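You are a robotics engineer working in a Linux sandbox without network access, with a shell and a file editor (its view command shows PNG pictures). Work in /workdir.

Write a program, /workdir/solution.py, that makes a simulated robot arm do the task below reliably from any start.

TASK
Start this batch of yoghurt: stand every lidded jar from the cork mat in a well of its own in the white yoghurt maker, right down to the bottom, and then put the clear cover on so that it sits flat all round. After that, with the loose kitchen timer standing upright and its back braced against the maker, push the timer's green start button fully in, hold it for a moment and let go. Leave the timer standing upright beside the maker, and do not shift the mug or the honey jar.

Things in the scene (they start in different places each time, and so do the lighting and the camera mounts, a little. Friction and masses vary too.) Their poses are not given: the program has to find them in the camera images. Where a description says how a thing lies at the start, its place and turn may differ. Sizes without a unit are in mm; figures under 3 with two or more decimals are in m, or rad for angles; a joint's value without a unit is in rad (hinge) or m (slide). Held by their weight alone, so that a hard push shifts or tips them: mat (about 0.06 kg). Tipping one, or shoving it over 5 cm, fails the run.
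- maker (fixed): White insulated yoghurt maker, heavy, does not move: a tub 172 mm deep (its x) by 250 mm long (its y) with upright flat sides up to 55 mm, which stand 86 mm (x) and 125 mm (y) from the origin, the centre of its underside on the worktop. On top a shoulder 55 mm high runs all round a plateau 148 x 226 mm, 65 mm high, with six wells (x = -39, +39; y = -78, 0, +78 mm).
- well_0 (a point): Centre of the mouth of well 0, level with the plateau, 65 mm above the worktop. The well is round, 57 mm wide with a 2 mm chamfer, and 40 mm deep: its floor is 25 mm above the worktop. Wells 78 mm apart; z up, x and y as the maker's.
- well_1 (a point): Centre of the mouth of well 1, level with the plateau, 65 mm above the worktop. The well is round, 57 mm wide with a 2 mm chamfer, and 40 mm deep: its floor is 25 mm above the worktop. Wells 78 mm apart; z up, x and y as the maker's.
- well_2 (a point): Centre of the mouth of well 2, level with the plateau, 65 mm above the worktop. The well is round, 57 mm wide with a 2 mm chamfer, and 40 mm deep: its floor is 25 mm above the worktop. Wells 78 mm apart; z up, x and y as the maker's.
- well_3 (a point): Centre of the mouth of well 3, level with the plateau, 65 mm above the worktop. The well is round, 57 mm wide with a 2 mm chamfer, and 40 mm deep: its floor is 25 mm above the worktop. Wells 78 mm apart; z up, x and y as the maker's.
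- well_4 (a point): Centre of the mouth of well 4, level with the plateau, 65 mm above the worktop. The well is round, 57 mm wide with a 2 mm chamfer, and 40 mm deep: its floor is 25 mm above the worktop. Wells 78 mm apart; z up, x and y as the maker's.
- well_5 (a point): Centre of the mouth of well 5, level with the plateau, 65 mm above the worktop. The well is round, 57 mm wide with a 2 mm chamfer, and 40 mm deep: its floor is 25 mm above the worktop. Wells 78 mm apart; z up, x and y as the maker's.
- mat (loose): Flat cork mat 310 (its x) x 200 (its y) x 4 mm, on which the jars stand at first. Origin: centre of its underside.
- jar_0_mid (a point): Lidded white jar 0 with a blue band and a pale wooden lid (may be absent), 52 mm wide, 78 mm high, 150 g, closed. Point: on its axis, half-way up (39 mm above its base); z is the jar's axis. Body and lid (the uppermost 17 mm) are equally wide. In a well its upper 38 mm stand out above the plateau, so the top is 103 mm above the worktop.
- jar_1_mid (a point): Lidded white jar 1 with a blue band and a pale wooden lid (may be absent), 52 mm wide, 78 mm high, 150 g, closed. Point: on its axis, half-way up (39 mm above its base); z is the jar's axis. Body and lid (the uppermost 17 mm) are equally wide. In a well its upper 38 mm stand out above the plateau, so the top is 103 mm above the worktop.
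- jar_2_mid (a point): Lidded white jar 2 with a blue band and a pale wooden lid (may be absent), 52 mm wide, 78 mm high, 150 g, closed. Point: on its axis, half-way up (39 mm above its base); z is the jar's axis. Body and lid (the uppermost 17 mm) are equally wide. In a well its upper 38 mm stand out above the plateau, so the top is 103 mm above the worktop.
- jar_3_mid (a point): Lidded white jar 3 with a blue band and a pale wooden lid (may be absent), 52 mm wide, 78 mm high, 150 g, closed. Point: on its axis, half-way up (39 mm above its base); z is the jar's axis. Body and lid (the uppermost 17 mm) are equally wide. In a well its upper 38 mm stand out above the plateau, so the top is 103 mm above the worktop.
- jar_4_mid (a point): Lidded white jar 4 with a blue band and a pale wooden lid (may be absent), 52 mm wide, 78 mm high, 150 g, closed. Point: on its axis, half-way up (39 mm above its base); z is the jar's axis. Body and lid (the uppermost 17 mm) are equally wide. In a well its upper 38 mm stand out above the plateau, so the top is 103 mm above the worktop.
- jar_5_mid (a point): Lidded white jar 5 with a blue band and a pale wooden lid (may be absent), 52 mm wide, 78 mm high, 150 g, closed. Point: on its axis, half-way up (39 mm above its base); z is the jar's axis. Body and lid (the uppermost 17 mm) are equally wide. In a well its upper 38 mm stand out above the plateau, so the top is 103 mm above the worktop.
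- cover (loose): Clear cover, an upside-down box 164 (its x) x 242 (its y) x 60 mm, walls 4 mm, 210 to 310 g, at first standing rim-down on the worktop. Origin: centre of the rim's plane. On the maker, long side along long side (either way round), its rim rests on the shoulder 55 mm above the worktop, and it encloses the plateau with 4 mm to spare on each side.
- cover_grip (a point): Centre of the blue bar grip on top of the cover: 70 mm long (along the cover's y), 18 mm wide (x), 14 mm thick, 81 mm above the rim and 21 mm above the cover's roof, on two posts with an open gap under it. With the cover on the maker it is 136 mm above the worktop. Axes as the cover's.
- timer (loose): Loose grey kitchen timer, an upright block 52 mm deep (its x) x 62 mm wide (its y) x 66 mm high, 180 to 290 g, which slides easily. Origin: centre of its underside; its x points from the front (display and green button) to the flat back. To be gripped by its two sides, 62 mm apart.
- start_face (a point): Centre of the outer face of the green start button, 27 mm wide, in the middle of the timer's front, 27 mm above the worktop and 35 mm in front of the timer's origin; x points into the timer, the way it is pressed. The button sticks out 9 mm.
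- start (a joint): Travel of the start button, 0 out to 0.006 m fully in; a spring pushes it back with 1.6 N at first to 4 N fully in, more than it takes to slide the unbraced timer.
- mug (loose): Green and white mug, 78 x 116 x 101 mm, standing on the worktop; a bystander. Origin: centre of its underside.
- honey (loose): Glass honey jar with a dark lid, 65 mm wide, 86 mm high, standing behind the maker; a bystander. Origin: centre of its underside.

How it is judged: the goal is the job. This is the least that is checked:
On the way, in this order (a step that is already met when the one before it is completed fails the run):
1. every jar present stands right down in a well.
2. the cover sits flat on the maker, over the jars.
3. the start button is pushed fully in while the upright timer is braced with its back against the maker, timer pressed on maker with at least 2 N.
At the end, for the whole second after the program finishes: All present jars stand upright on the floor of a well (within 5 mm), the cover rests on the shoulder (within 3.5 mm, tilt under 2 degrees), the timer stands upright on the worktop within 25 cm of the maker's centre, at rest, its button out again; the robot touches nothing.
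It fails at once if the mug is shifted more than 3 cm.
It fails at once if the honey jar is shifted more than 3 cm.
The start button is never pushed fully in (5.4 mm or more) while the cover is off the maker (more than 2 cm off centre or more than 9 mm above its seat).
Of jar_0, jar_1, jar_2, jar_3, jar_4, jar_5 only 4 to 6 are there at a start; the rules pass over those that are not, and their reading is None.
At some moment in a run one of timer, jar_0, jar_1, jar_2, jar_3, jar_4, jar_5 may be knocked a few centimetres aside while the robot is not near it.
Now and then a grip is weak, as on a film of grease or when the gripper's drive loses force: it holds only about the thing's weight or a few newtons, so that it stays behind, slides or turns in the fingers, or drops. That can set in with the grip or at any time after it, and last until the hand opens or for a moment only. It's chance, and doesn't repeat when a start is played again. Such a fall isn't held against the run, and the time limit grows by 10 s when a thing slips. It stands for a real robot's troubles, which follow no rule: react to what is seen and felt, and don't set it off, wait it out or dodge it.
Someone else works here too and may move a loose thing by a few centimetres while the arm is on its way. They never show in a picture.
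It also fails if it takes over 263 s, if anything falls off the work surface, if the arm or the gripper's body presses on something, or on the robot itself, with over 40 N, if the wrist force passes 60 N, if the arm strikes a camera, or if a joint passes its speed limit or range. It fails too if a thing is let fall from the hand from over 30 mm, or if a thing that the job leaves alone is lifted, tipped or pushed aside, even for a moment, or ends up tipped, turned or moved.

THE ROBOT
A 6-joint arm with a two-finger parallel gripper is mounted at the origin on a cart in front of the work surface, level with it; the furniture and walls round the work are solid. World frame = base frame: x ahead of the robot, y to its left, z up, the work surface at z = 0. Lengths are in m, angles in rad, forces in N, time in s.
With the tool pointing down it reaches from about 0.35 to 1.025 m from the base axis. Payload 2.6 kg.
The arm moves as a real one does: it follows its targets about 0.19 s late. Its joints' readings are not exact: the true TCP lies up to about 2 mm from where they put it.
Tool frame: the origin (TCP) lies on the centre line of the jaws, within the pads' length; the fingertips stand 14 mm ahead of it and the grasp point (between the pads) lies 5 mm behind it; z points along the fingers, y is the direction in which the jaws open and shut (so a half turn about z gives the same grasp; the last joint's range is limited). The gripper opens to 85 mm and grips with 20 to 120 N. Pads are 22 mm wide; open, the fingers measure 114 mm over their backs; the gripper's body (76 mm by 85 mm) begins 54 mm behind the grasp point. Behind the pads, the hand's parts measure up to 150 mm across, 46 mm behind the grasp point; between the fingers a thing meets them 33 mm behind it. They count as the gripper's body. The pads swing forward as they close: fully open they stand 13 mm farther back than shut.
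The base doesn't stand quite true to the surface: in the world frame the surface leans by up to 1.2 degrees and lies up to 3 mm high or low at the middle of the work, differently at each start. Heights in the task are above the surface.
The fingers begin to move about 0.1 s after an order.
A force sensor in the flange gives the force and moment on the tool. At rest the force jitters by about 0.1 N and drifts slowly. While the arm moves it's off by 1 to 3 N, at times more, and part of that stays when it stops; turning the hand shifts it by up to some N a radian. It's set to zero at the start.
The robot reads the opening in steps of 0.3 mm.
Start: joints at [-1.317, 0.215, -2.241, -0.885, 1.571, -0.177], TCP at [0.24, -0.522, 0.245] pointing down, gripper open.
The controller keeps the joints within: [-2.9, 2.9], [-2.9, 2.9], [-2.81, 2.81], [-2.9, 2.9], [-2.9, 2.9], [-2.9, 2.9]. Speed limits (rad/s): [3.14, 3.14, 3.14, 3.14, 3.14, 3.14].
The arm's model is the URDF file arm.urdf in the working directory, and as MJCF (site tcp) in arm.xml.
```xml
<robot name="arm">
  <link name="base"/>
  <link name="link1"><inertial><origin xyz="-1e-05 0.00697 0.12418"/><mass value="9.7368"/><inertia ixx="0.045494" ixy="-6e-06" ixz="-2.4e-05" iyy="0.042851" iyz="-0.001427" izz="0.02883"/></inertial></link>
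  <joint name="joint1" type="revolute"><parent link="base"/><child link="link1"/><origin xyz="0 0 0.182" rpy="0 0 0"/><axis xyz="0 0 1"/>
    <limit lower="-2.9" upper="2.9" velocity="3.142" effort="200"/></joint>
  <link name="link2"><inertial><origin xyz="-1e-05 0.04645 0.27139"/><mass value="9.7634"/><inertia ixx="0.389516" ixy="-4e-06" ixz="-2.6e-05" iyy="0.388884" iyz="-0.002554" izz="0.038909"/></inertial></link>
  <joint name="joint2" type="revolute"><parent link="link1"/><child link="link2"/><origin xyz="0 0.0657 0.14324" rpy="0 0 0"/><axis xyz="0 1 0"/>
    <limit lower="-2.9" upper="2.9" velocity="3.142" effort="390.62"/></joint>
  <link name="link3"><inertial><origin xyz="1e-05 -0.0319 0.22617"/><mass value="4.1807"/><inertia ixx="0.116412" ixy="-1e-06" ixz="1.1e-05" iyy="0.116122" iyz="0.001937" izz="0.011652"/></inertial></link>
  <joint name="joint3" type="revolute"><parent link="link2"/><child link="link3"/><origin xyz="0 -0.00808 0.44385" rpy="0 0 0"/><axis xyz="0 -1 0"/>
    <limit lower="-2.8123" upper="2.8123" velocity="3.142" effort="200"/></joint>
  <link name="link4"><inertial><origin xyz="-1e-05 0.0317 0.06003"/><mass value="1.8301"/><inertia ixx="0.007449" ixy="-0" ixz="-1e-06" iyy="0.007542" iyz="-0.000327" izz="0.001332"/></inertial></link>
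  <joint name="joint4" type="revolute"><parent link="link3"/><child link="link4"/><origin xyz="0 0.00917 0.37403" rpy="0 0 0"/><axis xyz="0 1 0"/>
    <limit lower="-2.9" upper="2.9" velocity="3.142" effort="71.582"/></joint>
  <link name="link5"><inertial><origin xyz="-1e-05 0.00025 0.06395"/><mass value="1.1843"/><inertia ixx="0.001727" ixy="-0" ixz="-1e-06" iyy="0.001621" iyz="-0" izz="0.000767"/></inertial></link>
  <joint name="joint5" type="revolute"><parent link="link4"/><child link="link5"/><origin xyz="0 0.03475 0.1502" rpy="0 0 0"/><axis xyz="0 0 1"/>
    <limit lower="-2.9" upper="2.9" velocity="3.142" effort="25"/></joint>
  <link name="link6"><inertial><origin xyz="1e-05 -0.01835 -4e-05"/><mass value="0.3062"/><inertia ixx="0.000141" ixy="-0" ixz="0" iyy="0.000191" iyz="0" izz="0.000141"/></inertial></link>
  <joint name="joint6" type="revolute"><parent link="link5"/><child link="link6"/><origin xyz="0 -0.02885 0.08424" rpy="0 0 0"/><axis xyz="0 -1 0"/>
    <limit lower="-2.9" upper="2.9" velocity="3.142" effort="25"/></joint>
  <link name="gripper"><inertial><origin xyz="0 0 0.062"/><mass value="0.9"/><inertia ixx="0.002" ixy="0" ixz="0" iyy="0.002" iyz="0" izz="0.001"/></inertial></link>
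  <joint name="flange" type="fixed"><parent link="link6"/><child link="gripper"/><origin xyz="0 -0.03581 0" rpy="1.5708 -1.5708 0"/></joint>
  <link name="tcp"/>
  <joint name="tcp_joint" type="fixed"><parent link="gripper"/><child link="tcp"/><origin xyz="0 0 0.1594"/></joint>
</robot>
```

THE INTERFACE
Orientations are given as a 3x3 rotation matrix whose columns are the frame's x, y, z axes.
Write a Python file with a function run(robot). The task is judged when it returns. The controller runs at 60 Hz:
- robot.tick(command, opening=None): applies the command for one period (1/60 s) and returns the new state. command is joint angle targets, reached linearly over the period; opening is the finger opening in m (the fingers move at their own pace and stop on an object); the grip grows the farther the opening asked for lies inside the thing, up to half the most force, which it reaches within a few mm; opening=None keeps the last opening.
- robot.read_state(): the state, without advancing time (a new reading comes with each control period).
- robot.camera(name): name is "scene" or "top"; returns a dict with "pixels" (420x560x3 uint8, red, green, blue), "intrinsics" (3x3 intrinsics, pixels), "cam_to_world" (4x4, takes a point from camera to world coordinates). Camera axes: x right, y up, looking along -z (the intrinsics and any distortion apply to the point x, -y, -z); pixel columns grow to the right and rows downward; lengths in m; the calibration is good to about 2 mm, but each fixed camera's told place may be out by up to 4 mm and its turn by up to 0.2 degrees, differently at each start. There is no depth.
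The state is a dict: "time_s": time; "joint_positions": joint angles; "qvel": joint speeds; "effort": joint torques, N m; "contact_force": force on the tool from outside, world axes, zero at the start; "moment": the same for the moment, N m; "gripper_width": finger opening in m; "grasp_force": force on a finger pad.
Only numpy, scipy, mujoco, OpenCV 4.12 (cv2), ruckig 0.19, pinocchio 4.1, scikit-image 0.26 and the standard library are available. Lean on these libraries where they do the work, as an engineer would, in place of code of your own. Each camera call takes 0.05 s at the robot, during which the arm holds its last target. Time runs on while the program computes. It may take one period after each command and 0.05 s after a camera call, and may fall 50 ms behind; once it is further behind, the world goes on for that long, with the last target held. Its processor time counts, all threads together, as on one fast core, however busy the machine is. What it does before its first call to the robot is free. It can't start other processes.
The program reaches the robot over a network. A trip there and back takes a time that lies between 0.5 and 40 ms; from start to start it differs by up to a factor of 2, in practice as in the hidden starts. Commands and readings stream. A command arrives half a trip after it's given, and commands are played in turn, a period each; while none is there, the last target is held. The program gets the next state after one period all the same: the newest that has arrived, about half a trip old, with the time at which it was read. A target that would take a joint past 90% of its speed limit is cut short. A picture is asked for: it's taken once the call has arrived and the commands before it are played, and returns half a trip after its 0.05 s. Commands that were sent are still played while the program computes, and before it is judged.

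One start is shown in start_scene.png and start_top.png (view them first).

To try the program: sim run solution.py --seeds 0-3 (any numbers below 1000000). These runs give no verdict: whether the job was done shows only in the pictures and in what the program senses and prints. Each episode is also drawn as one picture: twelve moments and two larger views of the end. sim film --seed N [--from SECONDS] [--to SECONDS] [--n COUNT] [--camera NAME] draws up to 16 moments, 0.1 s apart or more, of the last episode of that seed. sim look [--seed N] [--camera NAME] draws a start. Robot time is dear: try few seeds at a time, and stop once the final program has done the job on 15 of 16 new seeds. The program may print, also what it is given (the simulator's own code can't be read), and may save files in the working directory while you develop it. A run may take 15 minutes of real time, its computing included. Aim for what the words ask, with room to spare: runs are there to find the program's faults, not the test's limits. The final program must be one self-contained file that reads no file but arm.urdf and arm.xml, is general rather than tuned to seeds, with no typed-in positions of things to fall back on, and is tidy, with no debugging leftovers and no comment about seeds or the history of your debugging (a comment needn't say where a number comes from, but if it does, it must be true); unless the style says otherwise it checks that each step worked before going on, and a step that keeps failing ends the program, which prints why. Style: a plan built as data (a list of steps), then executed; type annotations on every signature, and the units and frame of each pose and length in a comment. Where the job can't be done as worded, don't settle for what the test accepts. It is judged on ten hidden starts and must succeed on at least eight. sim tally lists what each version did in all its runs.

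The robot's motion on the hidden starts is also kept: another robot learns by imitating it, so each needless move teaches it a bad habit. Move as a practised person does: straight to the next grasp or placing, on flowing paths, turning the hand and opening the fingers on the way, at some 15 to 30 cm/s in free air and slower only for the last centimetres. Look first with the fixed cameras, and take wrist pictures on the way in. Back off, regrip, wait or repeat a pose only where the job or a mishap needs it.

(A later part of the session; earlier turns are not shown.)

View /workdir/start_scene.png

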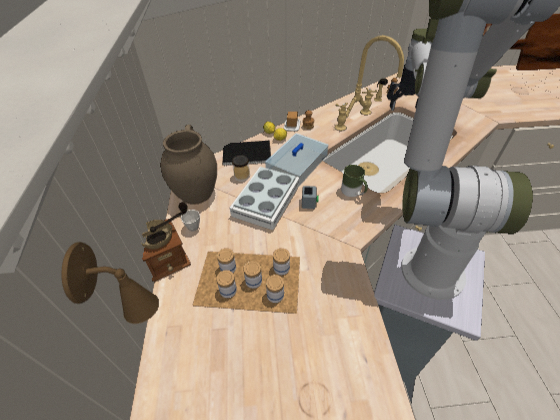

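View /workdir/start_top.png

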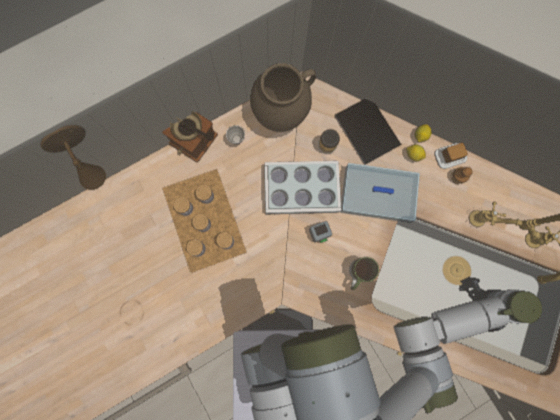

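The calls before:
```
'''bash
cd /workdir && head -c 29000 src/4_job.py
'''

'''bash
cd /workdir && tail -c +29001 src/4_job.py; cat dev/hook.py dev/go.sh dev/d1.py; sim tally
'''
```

```text

# ---------------------------------------------------------------- the kitchen

def on_worktop(thing: Array) -> bool:
    """Whether a pose is that of a thing standing on the worktop or the mat."""
    return thing[2] <= MAT_TOP and not thing[4:].any()


class Kitchen:
    """What is known of the things on the worktop, and the cameras that it is learnt from."""

    def __init__(self, robot: Any) -> None:
        self.robot = robot
        shots = {name: robot.camera(name) for name in ("top", "scene")}
        top, scene = views = [View(Camera(shot["intrinsics"], shot["cam_to_world"][:3, 3],
                                          shot["cam_to_world"][:3, :3]), shot["pixels"].astype(np.float32))
                              for shot in shots.values()]
        self.maker = find_maker(top)
        self.cover, cover_support = find_bar(top, AREA_CENTRE, AREA_HALF, 0.0)
        self.timer, timer_support = find_timer(top, pose_at(find_button(top)), 0.05)
        self.jars = self.standing_jars(top, scene, AREA_CENTRE, AREA_HALF)  # those not yet in a well
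        if min(cover_support, timer_support) < 0.5 or not 0 < len(self.jars) <= len(WELLS):
            raise Mishap("the cover, the timer or the jars cannot be made out")

        # Each thing with its model, what a fit may vary, and the model's mean height (m).
        things = [(self.maker, maker_model, SLIDE_AND_TURN, PLATEAU),
                  (self.cover, bar_model, SLIDE_AND_TURN, BAR_MIDDLE),
                  (self.timer, timer_model, SLIDE_AND_TURN, PANEL_CENTRE[2]),
                  *((jar, jar_model, SLIDE, JAR_HEIGHT / 2) for jar in self.jars)]
        wide = (5, 3, 2, 1.5)
        in_top = [self.maker, self.cover, self.timer, *(fit([top], jar, jar_model, SLIDE, wide)[0] for jar in self.jars)]
        in_scene = [fit([scene], self.maker, maker_model, SLIDE_AND_TURN, wide)[0],
                    find_bar(scene, self.cover, (0.08, 0.08), 0.0)[0], find_timer(scene, self.timer, 0.025)[0], *self.jars]
        sightings = [np.array([pose[:3] + thing[3] * UP for pose, thing in zip(poses, things)])
                     for poses in (in_top, in_scene)]
        self.worktop, cameras = align_cameras([view.camera for view in views], sightings)
        self.cameras = dict(zip(shots, cameras))
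        starts = cameras[0].ray_to_height(top.camera.project(sightings[0]), sightings[0][:, 2:])
        views = [View(camera, view.image) for camera, view in zip(cameras, views)]
        for start, (pose, model, free, _) in zip(starts, things):
            pose[:] = fit(views, np.r_[start[:2], pose[2:]], model, free, (2, 1.5))[0]

        self.first_view = views[0]
        self.mug = find_mug(views[0], self.timer)
        self.mat_places = [jar.copy() for jar in self.jars]  # where the jars stood at first
        self.filled: list[int] = []  # wells with a jar right down in them
        self.surveyed: set[int] = set()  # those of them that a survey has confirmed
        self.doubt = np.eye(2) * 0.003 ** 2  # m^2: covariance of the cameras' common level error

    def look(self, name: str) -> View:
        return View(self.cameras[name], self.robot.camera(name)["pixels"].astype(np.float32))

    def correct(self, direction: Array, error: float) -> None:
        """Take in that a thing was felt a distance (m) along a level unit vector from where it was
        seen, by shifting the cameras and all they have shown."""
        gain = self.doubt @ direction[:2] / (direction[:2] @ self.doubt @ direction[:2] + 0.001 ** 2)
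        self.doubt -= np.outer(gain, direction[:2] @ self.doubt)
        for place in [self.maker, self.cover, self.timer, *self.jars, *(camera.eye for camera in self.cameras.values())]:
            place[:2] += gain * error

    def well(self, index: int) -> Array:
        """Pose of a jar standing right down in a well."""
        return compose(self.maker, pose_at(WELLS[index]))

    def nearest_well(self, point: Array) -> int:
        return min(range(len(WELLS)), key=lambda index: apart(self.well(index), point))

    def solids(self, but: Array | None = None) -> list[Solid]:
        """All the obstacles, but for the thing with the given pose."""
        solids = [Solid(self.maker, MAKER_HALF, PLATEAU), Solid(self.cover, COVER_HALF, COVER_HEIGHT),
                  Solid(self.timer, TIMER_HALF, TIMER_HEIGHT)]
        solids += [Solid(jar, (0, 0), JAR_HEIGHT, JAR_RADIUS) for jar in self.jars + [*map(self.well, self.filled)]]
        if self.mug is not None:
            solids.append(Solid(self.mug, (0, 0), MUG_HEIGHT, MUG_RADIUS + 0.005))
        return [solid for solid in solids if solid.pose is not but]

    def highest_between(self, start: Array, end: Array, radius: float, but: Array | None = None) -> float:
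        """Height (m) of the highest thing within a radius (m) of the level line between two places."""
        track = np.linspace(start[:3], end[:3], 40) * (1, 1, 0)
        return max((solid.pose[2] + solid.height for solid in self.solids(but)
                    if solid.distance(track + (solid.pose[2] + 0.001) * UP).min() < radius), default=0.0)

    def on_mat(self, pose: Array) -> bool:
        """Whether the first picture shows cork within 4 cm of a place."""
        def warmth_round(place: Array) -> Array:
            return warmth(self.first_view.colour(grid(place, (0.04, 0.04), 0.008, 0.0)))
        return np.mean(warmth_round(pose) > np.median([*map(warmth_round, self.mat_places)]) - 0.12) > 0.1

    def standing_jars(self, top: View, scene: View, centre: Array, half: Sequence[float]) -> list[Array]:
        """Poses of the jars that both pictures show standing on the mat or the worktop in an area (m)."""
        fixtures = [Solid(self.maker, MAKER_HALF, PLATEAU), Solid(self.cover, COVER_HALF, COVER_HEIGHT)]
        return [jar for jar, support in find_jars(scene, centre, half, MAT_TOP)
                if support > 0.45 and clearance(jar[:3], fixtures) > 0.02
                and support + fit([top], jar, jar_model, SLIDE, (4, 3, 2, 1.5))[1] > 0.95]

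    def track_jar(self, view: View, jar: Array) -> bool:
        """Update the place of a jar standing on the mat or the worktop; returns whether it was seen."""
        if not on_worktop(jar):
            return False
        found, support = fit([view], jar, jar_model, SLIDE, (2, 1.5))
        if support < 0.55:
            nearby = [(pose, support) for pose, support in find_jars(view, jar, (0.07, 0.07), jar[2])
                      if all(other is jar or apart(other, pose) > 0.03 for other in self.jars)]
            found, support = max(nearby, key=lambda match: match[1], default=(jar, 0.0))
        if support > 0.45 and apart(found, jar) > 0.002:
            jar[:2] = found[:2]
        return support > 0.45

    def track_jars(self, view: View, wanted: Array | None = None) -> bool:
        """Update the places of the waiting jars; returns whether the wanted one was seen."""
        return any([self.track_jar(view, jar) and jar is wanted for jar in self.jars])

    def notice_jars(self, view: View) -> None:
        """Add any jar that stands round the mat and was hidden until now."""
        self.jars += [jar for jar, support in find_jars(view, np.mean(self.mat_places, 0), (0.2, 0.2), MAT_TOP)
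                      if support > 0.6 and clearance(jar[:3], self.solids()) > 0.02]

    def check_wells(self, view: View) -> None:
        """Make sure that the picture shows a lid at the right height in each filled well."""
        for index in sorted(set(self.filled) - self.surveyed):
            found, support = fit([view], self.well(index), lid_model, SLIDE)
            if support < 0.5 or apart(found, self.well(index)) > 0.007:
                self.filled.remove(index)
                self.jars.append(self.well(index))
                raise Mishap("a jar does not look to be right down in its well")

    def track_cover(self, view: View) -> bool:
        """Update the pose of the cover standing on the worktop; returns whether it was seen."""
        if not on_worktop(self.cover):
            return False
        found, support = find_bar(view, self.cover, (0.1, 0.1), 0.0)
        found[3] = self.cover[3] + wrap(found[3] - self.cover[3], np.pi)
        if support > 0.8 and (apart(found, self.cover) > 0.004 or abs(found[3] - self.cover[3]) > 0.07):
            self.cover[:] = found
        return support > 0.8

    def track_timer(self, view: View) -> bool:
        """Update the pose of the upright timer; returns whether it was seen."""
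        found, support = fit([view], self.timer, timer_model, SLIDE_AND_TURN, (2, 1.5, 1.5))
        if support > 0.8 and apart(found, self.timer) < 0.003 and abs(found[3] - self.timer[3]) < 0.06:
            return True
        found, support = find_timer(view, self.timer, 0.07)
        if support:
            self.timer[:] = found
        return support > 0

    def survey_jars(self) -> bool:
        """Look for all the jars afresh, however they stand or lie; returns whether none is missing."""
        top, scene = self.look("top"), self.look("scene")
        count = len(self.jars) + len(self.filled)
        jars, filled = self.standing_jars(top, scene, AREA_CENTRE, AREA_HALF), []
        for lid in find_lids(top, scene, self.maker):
            index = self.nearest_well(lid)
            axis = lid - self.well(index)[:3] - WELL_DEPTH * UP
            if abs(axis[2] + WELL_DEPTH - JAR_HEIGHT) < 0.004 and np.hypot(*axis[:2]) < 0.006:
                filled.append(index)
            elif axis[2] > JAR_HEIGHT - 0.004:
                jars.append(pose_at((*lid[:2], PLATEAU)))
            else:
                axis[:2] *= max(0.0, 1 - 0.003 / np.hypot(*axis[:2]))  # it leans on the near side of the mouth
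                axis /= np.linalg.norm(axis)
                jars.append(pose_at(lid - JAR_HEIGHT * axis, np.arctan2(axis[1], axis[0]), np.arccos(axis[2])))
        if len(jars) + len(filled) < count:
            jar, support = find_fallen_jar([top, scene], self.first_view, self.maker)
            jars += [jar] * (support > 0.45)
        if len(jars) + len(filled) < count:
            return False
        self.jars, self.filled, self.surveyed = jars, filled, set(filled)
        return True

    def survey_cover(self) -> bool:
        """Look for the cover afresh, however it lies; returns whether it was seen."""
        found, support = find_dropped_cover([self.look("top"), self.look("scene")])
        if support > 0.7:
            self.cover[:] = pose_at((*outer(found, BAR_MIDDLE * UP)[:2], 0.0), found[3]) if found[2] < 0.005 else found
        return support > 0.7

    def survey_timer(self) -> bool:
        """Look for the timer afresh; returns whether it was seen standing upright."""
        return self.track_timer(self.look("scene")) or self.track_timer(self.look("top"))

    def covered(self) -> bool:
        """Whether the cover is down on the maker's shoulder."""
        bar = inner(self.maker, outer(self.cover, BAR_MIDDLE * UP)) - (SHOULDER + BAR_MIDDLE) * UP
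        return bool((np.abs(bar) < (0.006, 0.006, 0.0025)).all() and abs(wrap(self.cover[3] - self.maker[3], np.pi)) < 0.07)

    def timer_braced(self) -> bool:
        """Whether the timer stands with its back on one of the maker's sides."""
        back = outer(self.timer, [(TIMER_HALF[0], side * 0.02, 0.02) for side in (-1, 1)])
        return bool((np.abs(Solid(self.maker, MAKER_HALF, SHOULDER).distance(back)) < 0.004).all())


# ---------------------------------------------------------------- the job

JAR_GRIP = 0.058  # m: height of the TCP above the base of a jar in the hand
JAR_OPENING, JAR_RELEASE, BAR_OPENING, TIMER_OPENING = 0.070, 0.062, 0.045, 0.080  # m
HEADROOM = 0.028  # m kept between what the hand carries, or its fingertips, and the things it passes
FINGERTIP = 0.014  # m below the TCP
BAR_VIEW = 0.19  # m: height of the TCP at which the fingers leave the cover's grip in view
TIMER_GRIPS = [(0.2, 0.008, 0.05), (0.35, 0.004, 0.05), (0.0, 0.015, 0.055)]  # lean (rad), forward and up (m)
PRESS_GAP, PRESS_FORCE = 0.012, 10.0  # m before the button, N


class Cook:
    """The skills that the job is made of."""

    def __init__(self, robot: Any, model: mujoco.MjModel) -> None:
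        self.kitchen = Kitchen(robot)
        self.arm = Arm(robot, model, self.kitchen.worktop)
        self.lookout = self.arm.pose.copy()  # hand pose in which the arm hides nothing
        self.started = False  # whether the button has been pushed

    # moving about

    def facing(self, pose: Array, yaw: float | None = None) -> Array:
        """The same hand pose, its yaw counted to lie nearest to the present or a given one (rad)."""
        yaw = self.arm.goal[3] if yaw is None else yaw
        return np.r_[pose[:3], yaw + wrap(pose[3] - yaw), pose[4:]]

    def cross_to(self, end: Array, within: float) -> None:
        """Go to a hand pose, keeping out from the robot's base. Returns a distance (m) short of it."""
        track = np.linspace(self.arm.goal, end, 21)
        radii = np.hypot(track[:, 0], track[:, 1])
        if radii.min() < min(0.43, radii[0] - 0.02, radii[-1] - 0.02):
            bend = track[radii.argmin()]
            self.arm.go(moved(bend, bend[:3] * (1, 1, 0) * (0.47 / radii.min() - 1)), RAMP * FREE_SPEED / 2)
        self.arm.go(end, within)

    def reach_over(self, goal: Array, opening: float, within: float, least: float = 0.0) -> None:
        """Take the empty hand over the things in the way, and no lower than least (m), to above a
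        hand pose, setting the opening (m) as it goes. Returns a distance (m) short of there."""
        arm = self.arm
        z = max(self.kitchen.highest_between(arm.goal, goal, 0.075), goal[2] + 0.01) + FINGERTIP + HEADROOM
        if arm.goal[2] < z - 0.01:
            arm.go(at_height(arm.goal, z), 0.018)
        arm.opening = opening
        self.cross_to(at_height(goal, max(z, least)), within)

    def last_look(self, track: Callable[[View], bool]) -> bool:
        """Check on the way in where a thing is now, and again from above it if it is not seen."""
        if track(self.kitchen.look("scene")):
            return True
        self.arm.settle()
        return track(self.kitchen.look("scene"))

    def come_down(self, goal: Array, sure: bool = True) -> None:
        """From above, line up with a hand pose and go down to it, by feel unless sure of the way."""
        arm = self.arm
        arm.go(at_height(goal, arm.goal[2]), 0.02 if sure else 0.0)
        arm.finish_turn(0.15)
        if sure:
            arm.go(goal, speed=0.16)
        elif arm.feel(goal, 0.035, 4.0):
            raise Mishap("the fingers came down on something")

    def free_hand(self) -> None:
        """Set down whatever the hand holds where it is, and open the fingers."""
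        arm = self.arm
        arm.touching = True
        arm.run_until()
        arm.touching = False
        if arm.held is not None:
            arm.feel(at_height(arm.goal, 0.04), 0.03, 4.0)
        arm.release(min(max(arm.opening, arm.state["gripper_width"]) + 0.012, 0.085))

    def find_again(self, survey: Callable[[], bool]) -> None:
        """After a mishap, draw the arm out of the cameras' way until a survey finds what it seeks."""
        arm = self.arm
        z = max(self.kitchen.highest_between(arm.goal, self.lookout, 0.075) + FINGERTIP + 2 * HEADROOM, 0.18)
        arm.go(at_height(arm.goal, z), 0.02)
        for share in (0.5, 1.0):
            stop = arm.goal + share * (self.lookout - arm.goal)
            stop[:2] *= max(1.0, 0.47 / np.hypot(*stop[:2]))
            self.cross_to(np.r_[stop[:2], z, stop[3], 0.0, 0.0], 0.0)
            if survey():
                return
        raise Mishap("what was lost cannot be seen anywhere")

    def withdraw(self) -> None:
        """Lift the hand, upright, clear of the timer."""
        arm = self.arm
        arm.go(pose_at((*arm.goal[:2], TIMER_HEIGHT + FINGERTIP + HEADROOM), arm.goal[3]))
        arm.settle()

    # jars

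    def jar_grasp(self, jar: Array) -> tuple[float, Array]:
        """Cost and hand pose of the best grasp of a jar from its lid: clear of the others, with little turning."""
        solids = [solid for solid in self.kitchen.solids(jar) if solid.distance(jar[:3]) < 0.1]
        outline, options = hand_outline(JAR_OPENING), []
        for turn in np.radians(np.arange(-90, 90, 15)):
            hand = compose(jar, pose_at(JAR_GRIP * UP, self.kitchen.maker[3] + turn - jar[3]))
            tight = max(0.0, 0.014 - clearance(outer(hand, outline), solids))
            options.append((300 * tight + 0.3 * abs(turn) + 0.3 * abs(hand[3] - self.arm.goal[3]), hand))
        return min(options, key=lambda option: option[0])

    def stand_up(self, jar: Array) -> None:
        """Take a lying jar at a slant and stand it on a free place of the mat."""
        arm, kitchen = self.arm, self.kitchen
        solids, outline = kitchen.solids(jar), hand_outline(JAR_OPENING)
        spots = sorted(kitchen.mat_places, key=lambda spot: -clearance(spot[:3] + 0.03 * UP, solids))[:2]
        options = []
        for slant, flip in product((0.8, 0.6, 1.0, 1.2), (0.0, np.pi)):
            grip = compose(pose_at(JAR_GRIP * UP, 0.0, -slant), pose_at((0, 0, 0), flip))
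            take = self.facing(compose(jar, grip), 0.0)
            if not (arm.reaches(take, solids) and arm.reaches(at_height(moved(take, 0.08 * rotation(take)[:, 2]), 0.17))):
                continue
            for spot, side in product(spots, (-1, 1)):
                upright = pose_at(spot[:3], np.arctan2(spot[1], spot[0]) + side * np.pi / 2)
                put = self.facing(compose(upright, grip), 0.0)
                tight = max(0.0, 0.01 - min(clearance(outer(hand, outline), solids) for hand in (take, put)))
                cost = 500 * tight + 2 * abs(slant - 0.8) + 0.3 * abs(put[3] - take[3]) + 0.3 * abs(take[3] - arm.goal[3])
                options.append((cost, take, put, upright))
        reachable = (option for option in sorted(options, key=lambda option: option[0])
                     if arm.reaches(option[2], solids) and arm.reaches(at_height(option[2], 0.17)))
        _, take, put, upright = next(reachable, (None,) * 4)
        if take is None:
            raise Mishap("the fallen jar lies out of reach")
        back = moved(take, 0.08 * rotation(take)[:, 2])
        arm.opening = JAR_OPENING
        self.cross_to(at_height(back, 0.17), 0.01)
        self.come_down(back)
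        if arm.feel(take, 0.035, 5.0):
            raise Mishap("the fingers came down on something")
        arm.grasp(2 * JAR_RADIUS)
        arm.go(moved(take, 0.02 * UP), 0.01)
        arm.go(at_height(back, 0.19), 0.03)
        self.cross_to(at_height(put, 0.19), 0.01)
        self.come_down(moved(put, 0.015 * UP))
        arm.feel(moved(put, -0.008 * UP), 0.025, 3.0)
        arm.release(JAR_OPENING)
        jar[:] = pose_at(upright[:3])
        arm.go(moved(arm.goal, 0.05 * rotation(arm.goal)[:, 2]), 0.02)

    def take_jar(self, jar: Array) -> Array:
        """Grasp a jar by its top. Returns the hand's pose in the jar's frame."""
        arm, kitchen = self.arm, self.kitchen
        self.reach_over(self.jar_grasp(jar)[1], JAR_OPENING, 0.03)
        seen = on_worktop(jar) and self.last_look(partial(kitchen.track_jars, wanted=jar))
        self.come_down(self.jar_grasp(jar)[1], seen)
        off_centre = arm.grasp(2 * JAR_RADIUS)
        across = rotation(arm.pose)[:, 1]
        error = off_centre + (arm.pose[:3] - jar[:3]) @ across
        if abs(error) < 0.007 and seen:
            kitchen.correct(across, error)
        along, _, up = inner(arm.pose, jar[:3])
        return pose_at((-along, 0.0, -up))

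    def choose_well(self, jar: Array) -> int:
        """The nearest empty well for a jar on the maker, else the farthest of those that are needed."""
        kitchen = self.kitchen
        empty = sorted(set(range(len(WELLS))) - set(kitchen.filled), key=lambda index: apart(kitchen.well(index), jar))
        return empty[:len(kitchen.jars)][-1] if on_worktop(jar) else empty[0]

    def lower_into_well(self, seat: Array) -> bool:
        """Lower the jar from above a well, feeling the way in if it meets the rim, until the hand
        is at the seat pose. Returns whether the jar went deep into the well."""
        arm = self.arm
        for _ in range(6):
            stopped = (arm.feel(at_height(arm.goal, seat[2] + 0.005), 0.038, 5.0, give=True, linger=False)
                       or arm.feel(at_height(arm.goal, seat[2] - 0.005), 0.018, 3.0, give=True))
            depth = seat[2] + WELL_DEPTH - arm.pose[2]
            if not stopped or depth > 0.014:
                return depth > 0.025
            arm.wait(0.05)
            rim = (arm.contact_point(PLATEAU) - arm.pose[:3]) * (1, 1, 0)
            arm.go(moved(arm.goal, 0.003 * UP - 0.003 * rim / np.linalg.norm(rim)))
            arm.touching = False
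        raise Mishap("the jar does not find its way into the well")

    def load_jar(self) -> None:
        """Stand the handiest of the waiting jars in a well."""
        arm, kitchen = self.arm, self.kitchen
        jar = min(kitchen.jars, key=lambda jar: self.jar_grasp(jar)[0] + 10 * apart(jar, kitchen.maker) - 10 * tilt(jar))
        if tilt(jar) > 0.8:
            self.stand_up(jar)
        grip = self.take_jar(jar)
        index = self.choose_well(jar)
        well = kitchen.well(index)
        well[3] += np.clip(arm.pose[3] - well[3], -0.8, 0.8)
        seat = self.facing(compose(well, grip))
        z = kitchen.highest_between(jar, well, JAR_RADIUS + 0.014, jar) + HEADROOM + JAR_GRIP
        if not on_worktop(jar):
            arm.feel(moved(arm.goal, max(PLATEAU - jar[2], 0.005) * rotation(jar)[:, 2]), 0.035, 20.0, give=True)
            arm.touching = False
        arm.go(at_height(arm.goal, max(z, arm.goal[2] + 0.01)), 0.03)
        self.cross_to(at_height(seat, z), 0.02)
        arm.go(at_height(seat, seat[2] + WELL_DEPTH + (0.024 if arm.faltered else 0.012)), 0.003)
        seated = self.lower_into_well(seat)
        arm.release(JAR_RELEASE)
        jar[:] = well
        if not seated:
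            raise Mishap("the jar stuck on its way down the well")
        kitchen.jars = [other for other in kitchen.jars if other is not jar]
        kitchen.filled.append(index)
        (kitchen.track_jars if kitchen.jars else kitchen.notice_jars)(kitchen.look("scene"))

    def regain_jars(self) -> None:
        """After a mishap: if a jar has just stayed behind, go on from here, else survey them all."""
        kitchen = self.kitchen
        self.free_hand()
        jar = min(kitchen.jars, key=lambda jar: apart(jar, self.arm.pose))
        if apart(jar, self.arm.pose) < 0.06 and on_worktop(jar):
            self.reach_over(self.jar_grasp(jar)[1], JAR_OPENING, 0.0)
            if kitchen.track_jar(kitchen.look("scene"), jar):
                return
        self.find_again(kitchen.survey_jars)

    # cover

    def bar_grasp(self) -> Array:
        """Hand pose across the cover's grip, whichever way round needs less turning."""
        cover, maker = self.kitchen.cover, self.kitchen.maker
        hands = [self.facing(compose(cover, pose_at(BAR_MIDDLE * UP, side * np.pi / 2)), 0.0) for side in (-1, 1)]
        turn = wrap(maker[3] - cover[3], np.pi)
        return min(hands, key=lambda hand: abs(hand[3] - self.arm.goal[3]) + abs(hand[3] + turn - wrap(self.kitchen.timer[3]))
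                   + 10 * (not self.arm.reaches(hand) or abs(hand[3] + turn) > 2.5))

    def lower_cover(self, seat: Array) -> bool:
        """Lower the cover until the hand is at the seat pose, easing it off the plateau if it
        catches. Returns whether the shoulder was felt where it should be."""
        arm, maker = self.arm, self.kitchen.maker
        for _ in range(6):
            stopped = arm.feel(at_height(arm.goal, seat[2] - 0.006), 0.022, 5.0, give=True)
            high = arm.pose[2] - seat[2]
            if not stopped or high < 0.004 or arm.faltered:
                return stopped and abs(high) < 0.004
            arm.wait(0.05)
            catch = inner(maker, arm.contact_point(PLATEAU))[:2] / COVER_HALF
            way = rotation(maker)[:, :2] @ (np.sign(catch) * (np.abs(catch) > 0.7 * np.abs(catch).max()))
            arm.go(moved(arm.goal, 0.004 * UP + 0.003 * way))
            arm.touching = False
        raise Mishap("the cover does not go down over the plateau")

    def check_before_covering(self, view: View) -> bool:
        """Check the jars, and return whether the cover is seen."""
        self.kitchen.check_wells(view)
        return self.kitchen.track_cover(view)

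    def fit_cover(self) -> None:
        """Put the cover on the maker."""
        arm, kitchen = self.arm, self.kitchen
        cover, maker = kitchen.cover, kitchen.maker
        kitchen.track_cover(kitchen.look("top"))
        self.reach_over(self.bar_grasp(), BAR_OPENING, 0.012, BAR_VIEW)
        seen = on_worktop(cover) and self.last_look(self.check_before_covering)
        self.come_down(self.bar_grasp(), seen)
        arm.grasp(BAR_WIDTH)
        along, _, up = inner(arm.pose, cover[:3])
        seat = compose(pose_at(maker[:3] + SHOULDER * UP, arm.pose[3] + wrap(maker[3] + np.pi / 2 - arm.pose[3], np.pi)),
                       pose_at((-along, 0.0, -up)))
        seat = self.facing(seat)
        z = max(WELLS[0, 2] + JAR_HEIGHT + HEADROOM + BAR_MIDDLE, arm.goal[2] + HEADROOM)
        arm.go(at_height(arm.goal, z), 0.025)
        arm.start(np.r_[arm.goal[:3], seat[3:]])
        arm.finish_turn(3 * apart(arm.goal, seat) + 0.05)
        arm.go(at_height(seat, z), 0.01, 0.22)
        arm.go(at_height(seat, seat[2] + (0.035 if arm.faltered else 0.018)), 0.003, 0.12)
        seated = self.lower_cover(seat)
        arm.release(BAR_OPENING)
        cover[:] = at_height(maker, SHOULDER if seated else PLATEAU)
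        if not seated:
            raise Mishap("the shoulder was not felt where it should be")

    def regain_cover(self) -> None:
        """After a mishap: if the cover has just stayed behind, go on from here, else look for it."""
        kitchen = self.kitchen
        self.free_hand()
        if apart(kitchen.cover, self.arm.pose) < 0.02 and on_worktop(kitchen.cover):
            self.reach_over(self.bar_grasp(), BAR_OPENING, 0.0)
            if kitchen.track_cover(kitchen.look("scene")):
                return
        self.find_again(kitchen.survey_cover)

    # timer

    def pressing_pose(self, timer: Array, gap: float, flip: float) -> Array:
        """Hand pose, leaning back, with the shut fingers a gap (m) before the button of a timer;
        flip (rad) is zero or a half turn."""
        lean = pose_at(BUTTON - (gap, 0, 0.002), 0.0, -0.2)
        return compose(timer, compose(lean, pose_at((-0.011, 0, FINGERTIP), flip)))

    def timer_routes(self) -> Iterator[list[Array]]:
        """Ways from where the timer stands to the maker's front or one of its ends, as timer poses
        on the worktop; the last has its back on the maker and the one before is lined up with it."""
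        timer, maker = self.kitchen.timer, self.kitchen.maker
        berths = [pose_at((-MAKER_HALF[0] - TIMER_HALF[0], np.clip(inner(maker, timer[:3])[1], -0.07, 0.05), 0)),
                  *(pose_at((-0.03, side * (MAKER_HALF[1] + TIMER_HALF[0]), 0), -side * np.pi / 2) for side in (1, -1))]
        for berth in berths:
            braced = compose(maker, berth)
            if self.kitchen.on_mat(braced):
                continue
            side = np.sign(berth[1] if berth[3] else inner(maker, timer[:3])[1])
            corner = outer(maker, (-MAKER_HALF[0] - 0.065, side * (MAKER_HALF[1] + 0.065), 0))
            lined_up = braced[:3] - 0.035 * heading(braced[3])
            turn = wrap(braced[3] - timer[3])
            for points in ([timer[:3], lined_up], [timer[:3], corner, lined_up]):
                gone = np.cumsum([0.0] + [apart(*pair) + 1e-6 for pair in zip(points, points[1:])])
                yield [*(pose_at(point, timer[3] + turn * share) for point, share in zip(points, gone / gone[-1])),
                       pose_at(braced[:3], timer[3] + turn)]

    def timer_move(self) -> tuple[list[Array], Array]:
        """The shortest clear way to brace the timer that the arm can follow: the hand poses along
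        it, from the grasp on, and the pose in which it leaves the timer."""
        arm, kitchen = self.arm, self.kitchen
        solids, outline = kitchen.solids(kitchen.timer), hand_outline(TIMER_OPENING)
        block = grid((0, 0), TIMER_HALF, 0.026, 0.02).reshape(-1, 3)
        options = []
        for route, (lean, forward, up) in product(self.timer_routes(), TIMER_GRIPS):
            grip = pose_at((-forward, 0, up), 0.0, -lean)
            hand = outer(grip, outline)
            poses = np.vstack([np.linspace(*pair, 5) for pair in zip(route[:-2], route[1:-1])])
            swept = np.vstack([*(outer(pose, np.vstack([hand, block])) for pose in poses), outer(rout
```

```text
e[-1], hand)])
            cost = (500 * max(0.0, 0.008 - clearance(swept, solids)) + abs(lean - TIMER_GRIPS[0][0])
                    + 5 * sum(apart(*pair) for pair in zip(route, route[1:])) + 0.3 * abs(route[-1][3] - route[0][3]))
            for flip in (-np.pi, 0.0, np.pi):
                yaw = wrap(route[0][3]) + flip
                options.append((cost + 0.3 * abs(yaw - arm.goal[3]), route, poses, compose(grip, pose_at((0, 0, 0), flip)), yaw))
        for _, route, poses, grip, yaw in sorted(options, key=lambda option: option[0]):
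            def hand_for(timer: Array, hand: Array) -> Array:
                return self.facing(hand, yaw + timer[3] - route[0][3])
            hands = [hand_for(timer, compose(timer, grip)) for timer in route]
            needed = [hand_for(route[-1], self.pressing_pose(route[-1], PRESS_GAP, grip[3])), hands[-1],
                      at_height(hands[0], 0.13), *(hand_for(timer, compose(timer, grip)) for timer in poses)]
            if all(arm.reaches(hand, solids) for hand in needed):
                return hands, route[-1]
        raise Mishap("the timer cannot be brought to the maker within the arm's range")

    def brace_timer(self) -> None:
        """Stand the timer with its back against the maker."""
        arm, kitchen = self.arm, self.kitchen
        kitchen.track_timer(kitchen.look("scene"))
        planned, (hands, braced) = kitchen.timer.copy(), self.timer_move()
        if apart(arm.goal, kitchen.maker) < 0.05:
            arm.go(at_height(arm.goal, SHOULDER + BAR_MIDDLE + FINGERTIP + HEADROOM), 0.012)
        self.reach_over(hands[0], TIMER_OPENING, 0.02)
        seen = self.last_look(kitchen.track_timer)
        if (kitchen.timer != planned).any():
            hands, braced = self.timer_move()
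        self.come_down(hands[0], seen)
        arm.grasp(2 * TIMER_HALF[1])
        arm.go(moved(arm.goal, 0.012 * UP), 0.005)
        for hand in hands[1:-1]:
            arm.go(moved(hand, 0.012 * UP), 0.025, 0.2)
        arm.finish_turn(0.03)
        inward = heading(braced[3])
        arm.go(moved(hands[-1], 0.004 * UP - 0.007 * inward), 0.001)
        if not arm.feel(moved(arm.goal, 0.018 * inward), 0.015, 3.0):
            raise Mishap("the timer does not meet the maker")
        arm.feel(moved(arm.goal, -0.009 * UP), 0.015, 4.0)
        arm.release(TIMER_OPENING)
        kitchen.timer[:] = braced

    def regain_timer(self) -> None:
        """After a mishap: find the timer, from here if it can be seen."""
        arm, kitchen = self.arm, self.kitchen
        self.free_hand()
        kitchen.timer[:2] = arm.goal[:2]
        self.withdraw()
        if not kitchen.track_timer(kitchen.look("scene")):
            self.find_again(kitchen.survey_timer)

    def press_start(self) -> None:
        """Push the start button fully in, hold it and let go."""
        arm, timer = self.arm, self.kitchen.timer
        flip = np.pi * (abs(wrap(arm.goal[3] - timer[3])) > np.pi / 2)
        ready = self.facing(self.pressing_pose(timer, PRESS_GAP, flip))
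        inward = heading(timer[3])
        if arm.goal[2] > TIMER_HEIGHT:
            arm.go(at_height(ready, arm.goal[2]), 0.005)
        arm.go(ready, 0.012, 0.15)
        arm.opening = 0.0
        while arm.strokes or arm.state["gripper_width"] > 0.02:
            arm.tick()
        met = arm.feel(moved(ready, 0.035 * inward), 0.014, 7.0)
        depth = (arm.pose[:3] - ready[:3]) @ inward - PRESS_GAP
        pushes = []
        for _ in range(75):
            arm.tick()
            pushes.append(-arm.load[:3] @ inward)
            arm.goal[:3] += inward * np.clip(PRESS_FORCE - pushes[-1], -8, 8) * 0.0006 * PERIOD
        arm.go(ready, 0.006, 0.1)
        arm.touching = False
        if not met or min(pushes[-30:]) < 7.0 or abs(depth - BUTTON_TRAVEL) > 0.006:
            raise Mishap("the button was not felt to go fully in against the maker")
        self.started = True


# ---------------------------------------------------------------- the plan

TRIES = 6


@dataclass
class Step:
    """A part of the job: how to do it, how to tell that it is done, and how to recover from a mishap."""
    name: str
    act: Callable[[], None]
    done: Callable[[], bool]
    regain: Callable[[], None]


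def make_plan(cook: Cook) -> list[Step]:
    kitchen = cook.kitchen

    def loaded(count: int) -> bool:
        return len(kitchen.filled) >= count

    return [*(Step(f"load jar {count}", cook.load_jar, partial(loaded, count), cook.regain_jars)
              for count in range(1, len(kitchen.jars) + 1)),
            Step("load any jar still out", cook.load_jar, lambda: not kitchen.jars, cook.regain_jars),
            Step("put the cover on", cook.fit_cover, kitchen.covered, cook.regain_cover),
            Step("brace the timer", cook.brace_timer, kitchen.timer_braced, cook.regain_timer),
            Step("push the start button", cook.press_start, lambda: cook.started, cook.regain_timer)]


def carry_out(plan: list[Step]) -> None:
    """Keep doing the first step that is not done, until one has failed too often."""
    failures: Counter[str] = Counter()
    upset = False
    while step := next((step for step in plan if not step.done()), None):
        try:
            (step.regain if upset else step.act)()
            upset = False
        except Mishap as mishap:
            print(f"{step.name}: {mishap}")
            upset = True
            failures[step.name] += 1
            if failures[step.name] == TRIES:
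                raise Mishap(f"could not {step.name} in {TRIES} tries") from mishap


def run(robot: Any) -> None:
    model = mujoco.MjModel.from_xml_path("arm.xml")
    try:
        cook = Cook(robot, model)
        carry_out(make_plan(cook))
        cook.withdraw()
    except Mishap as mishap:
        print(f"Stopped: {mishap}")
    else:
        print("The yoghurt maker is loaded, covered and started.")

# ---- development logging
import pickle, os, time, traceback
LOG=[];SHOTS=[];EV=[]; NOW=[0.0]
np.set_printoptions(precision=1,suppress=True,linewidth=200)
_print=print
def print(*a): _print('%.1f'%NOW[0],*a)
def say(*a): _print('%.1f'%NOW[0],*a)
_tick=Arm.tick
def tick(s):
    try: _tick(s)
    finally: NOW[0]=s.state['time_s']; LOG.append(('',s.state,s.goal-s.left(),s.pose.copy(),s.opening,s.joints,s.load.copy()))
Arm.tick=tick
class Proxy:
    def __init__(s,r): s.r=r; s.tick=r.tick; s.read_state=r.read_state
    def camera(s,n):
        d=s.r.camera(n); SHOTS.append((NOW[0],n,d)); return d
def wrapm(cls,name,after):
    f=getattr(cls,name)
    def g(s,*a,**k):
        r=f(s,*a,**k); after(s,r,*a); return r
    setattr(cls,name,g)
COOK=[]
wrapm(Cook,'__init__',lambda s,r,*a:(COOK.append(s),EV.append(('init',pickle.dumps({k:v for k,v in vars(s.kitchen).items() if isinstance(v,(np.ndarray,list))}),[(c.intrinsics,c.eye.copy(),c.axes) for c in s.kitchen.cameras.values()])),say('jars',len(s.kitchen.jars),'tilt',np.degrees(s.kitchen.worktop[4:]),'maker',s.kitchen.maker[:2]*1e3)))
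wrapm(Arm,'grasp',lambda s,r,w:(EV.append(('grasp',NOW[0],w,r,s.pose.copy())),None))
ROW=[]
wrapm(Kitchen,'correct',lambda s,r,d,e:ROW.append('e%.1f@%.0f'%(e*1e3,np.degrees(np.arctan2(d[1],d[0])-np.pi/2))))
def lowered(s,r,seat):
    a=s.arm; EV.append(('seat',NOW[0],seat.copy(),a.pose.copy())); say(*ROW,'seat',r,(a.pose-seat)[:3]*1e3,'FALTERED'*a.faltered); ROW.clear()
wrapm(Cook,'lower_into_well',lowered); wrapm(Cook,'lower_cover',lowered)
wrapm(Arm,'contact_point',lambda s,r,z:say('  contact',(r-s.pose[:3])[:2]*1e3,s.load[:3],'z %.1f'%(s.pose[2]*1e3)))
def watch(name,get):
    f=getattr(Kitchen,name)
    def g(s,v,**k):
        a=np.array(get(s)).reshape(-1,6).copy(); r=f(s,v,**k); b=np.array(get(s)).reshape(-1,6)
        for p,q in zip(a,b):
            if (p!=q).any(): say('  moved',name,p[:2]*1e3,(q-p)[:2]*1e3,'%.0f deg'%np.degrees(wrap(q[3]-p[3])),'hand dist %.0f'%(1e3*apart(COOK[0].arm.pose,p)))
        if r is False and (k or name!='track_jars'): say('  unseen',name)
        return r
    setattr(Kitchen,name,g)
watch('track_jars',lambda s:s.jars); watch('track_cover',lambda s:s.cover); watch('track_timer',lambda s:s.timer)
def fmt(p): return '(%.0f %.0f %.0f|%.0f %.0f %.0f)'%(*(p[:3]*1e3),*np.degrees(p[3:]))
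wrapm(Kitchen,'survey_jars',lambda s,r:say('  survey',r,s.filled,*map(fmt,s.jars)))
wrapm(Kitchen,'survey_cover',lambda s,r:say('  survey cover',r,fmt(relative(s.maker,s.cover)),s.covered()))
wrapm(Cook,'timer_move',lambda s,r:say('  timer',fmt(relative(s.kitchen.maker,s.kitchen.timer)),'grip',fmt(relative(r[1],r[0][-1])),len(r[0]),fmt(relative(s.kitchen.maker,r[1]))))
_ps=Cook.press_start
def ps(s):
    n=len(LOG)
    try: _ps(s)
    finally:
        d=heading(s.kitchen.timer[3]); F=np.array([-l[6][:3]@d for l in LOG[n:]]); P=np.array([inner(s.kitchen.timer,l[3][:3])[0] for l in LOG[n:]])
        say('press: peak %.0f N, %.2f s over 7 N, button felt at'%(F.max(),(F>7).sum()/60),'%.1f'%(1e3*(P[F>7].mean()-P[F>1.2][0])) if (F>7).any() else '-')
Cook.press_start=ps
_run=run
def run(robot):
    try: _run(Proxy(robot))
    except Mishap as e: say('MISHAP',e); [robot.tick(COOK[0].arm.joints) for _ in range(60)]
    finally:
        f=f'data/tmp_{os.getpid()}_{time.time_ns()}.pkl'; pickle.dump((LOG,SHOTS+[EV]),open(f,'wb')); _print('FILE',f)
# usage: go.sh program seeds prefix
sim run $1 --seeds $2 > dev/out.txt; awk -v p=$3 '/^seed/{s=$2; sub(":","",s)} /FILE/{print "mv " $2 " data/" p s ".pkl"}' dev/out.txt | sh; grep -v FILE dev/out.txt
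# forced drops, to exercise the recovery code
import random
_t2=Arm.tick; DROP={'n':0,'armed':None,'left':0}
def tick2(s):
    K=COOK[0].kitchen
    if s.held is not None and abs(s.held-WIDTH)<.002 and DROP['n']<NDROP and not DROP['left']:
        if DROP['armed'] is None: DROP['armed']=random.uniform(*RANGE)
        if apart(s.pose,K.maker)<DROP['armed'] and s.pose[2]>.125 and abs(s.pose[4])<.1 and NOW[0]>DROP.get('t',0)+GAP:
            DROP.update(n=DROP['n']+1,left=25,armed=None,t=NOW[0]); say('FORCED DROP',fmt(relative(K.maker,s.pose)))
    if s.held is None: DROP['left']=0
    if DROP['left']:
        DROP['left']-=1; s.opening=WIDTH+.002 if DROP['left']>8 else WIDTH-.008
    _t2(s)
Arm.tick=tick2
WIDTH,NDROP,RANGE,GAP=.052,3,(.09,.3),8
version 1, dev/cap.py: 2 runs, on seeds 0-1; peak wrist force 1 N, highest fall 0 mm, largest shift of a thing to be left alone 0 mm
version 2, dev/cap.py: 40 runs, on seeds 0-39; peak wrist force 1 N, highest fall 0 mm, largest shift of a thing to be left alone 0 mm
version 3, dev/x.py: 1 runs, on seeds 0; peak wrist force 46 N, highest fall 0 mm, largest shift of a thing to be left alone 0 mm
version 4, dev/x.py: 1 runs, on seeds 0; peak wrist force 27 N, highest fall 2 mm, largest shift of a thing to be left alone 0 mm
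version 5, dev/x.py: 2 runs, on seeds 1-2; peak wrist force 12 N, highest fall 0 mm, largest shift of a thing to be left alone 0 mm
version 6, dev/x.py: 4 runs, on seeds 1-4; peak wrist force 30 N, highest fall 3 mm, largest shift of a thing to be left alone 0 mm
version 7, dev/x.py: 4 runs, on seeds 3,7,18,20; peak wrist force 28 N, highest fall 0 mm, largest shift of a thing to be left alone 0 mm
version 8, dev/x.py: 2 runs, on seeds 9,11; peak wrist force 74 N, highest fall 31 mm, largest shift of a thing to be left alone 0 mm
version 9, dev/x.py: 2 runs, on seeds 13-14; peak wrist force 21 N, highest fall 46 mm, largest shift of a thing to be left alone 0 mm
version 10, dev/x.py: 2 runs, on seeds 15-16; peak wrist force 14 N, highest fall 103 mm, largest shift of a thing to be left alone 0 mm
The program as it stands hasn't run.
```

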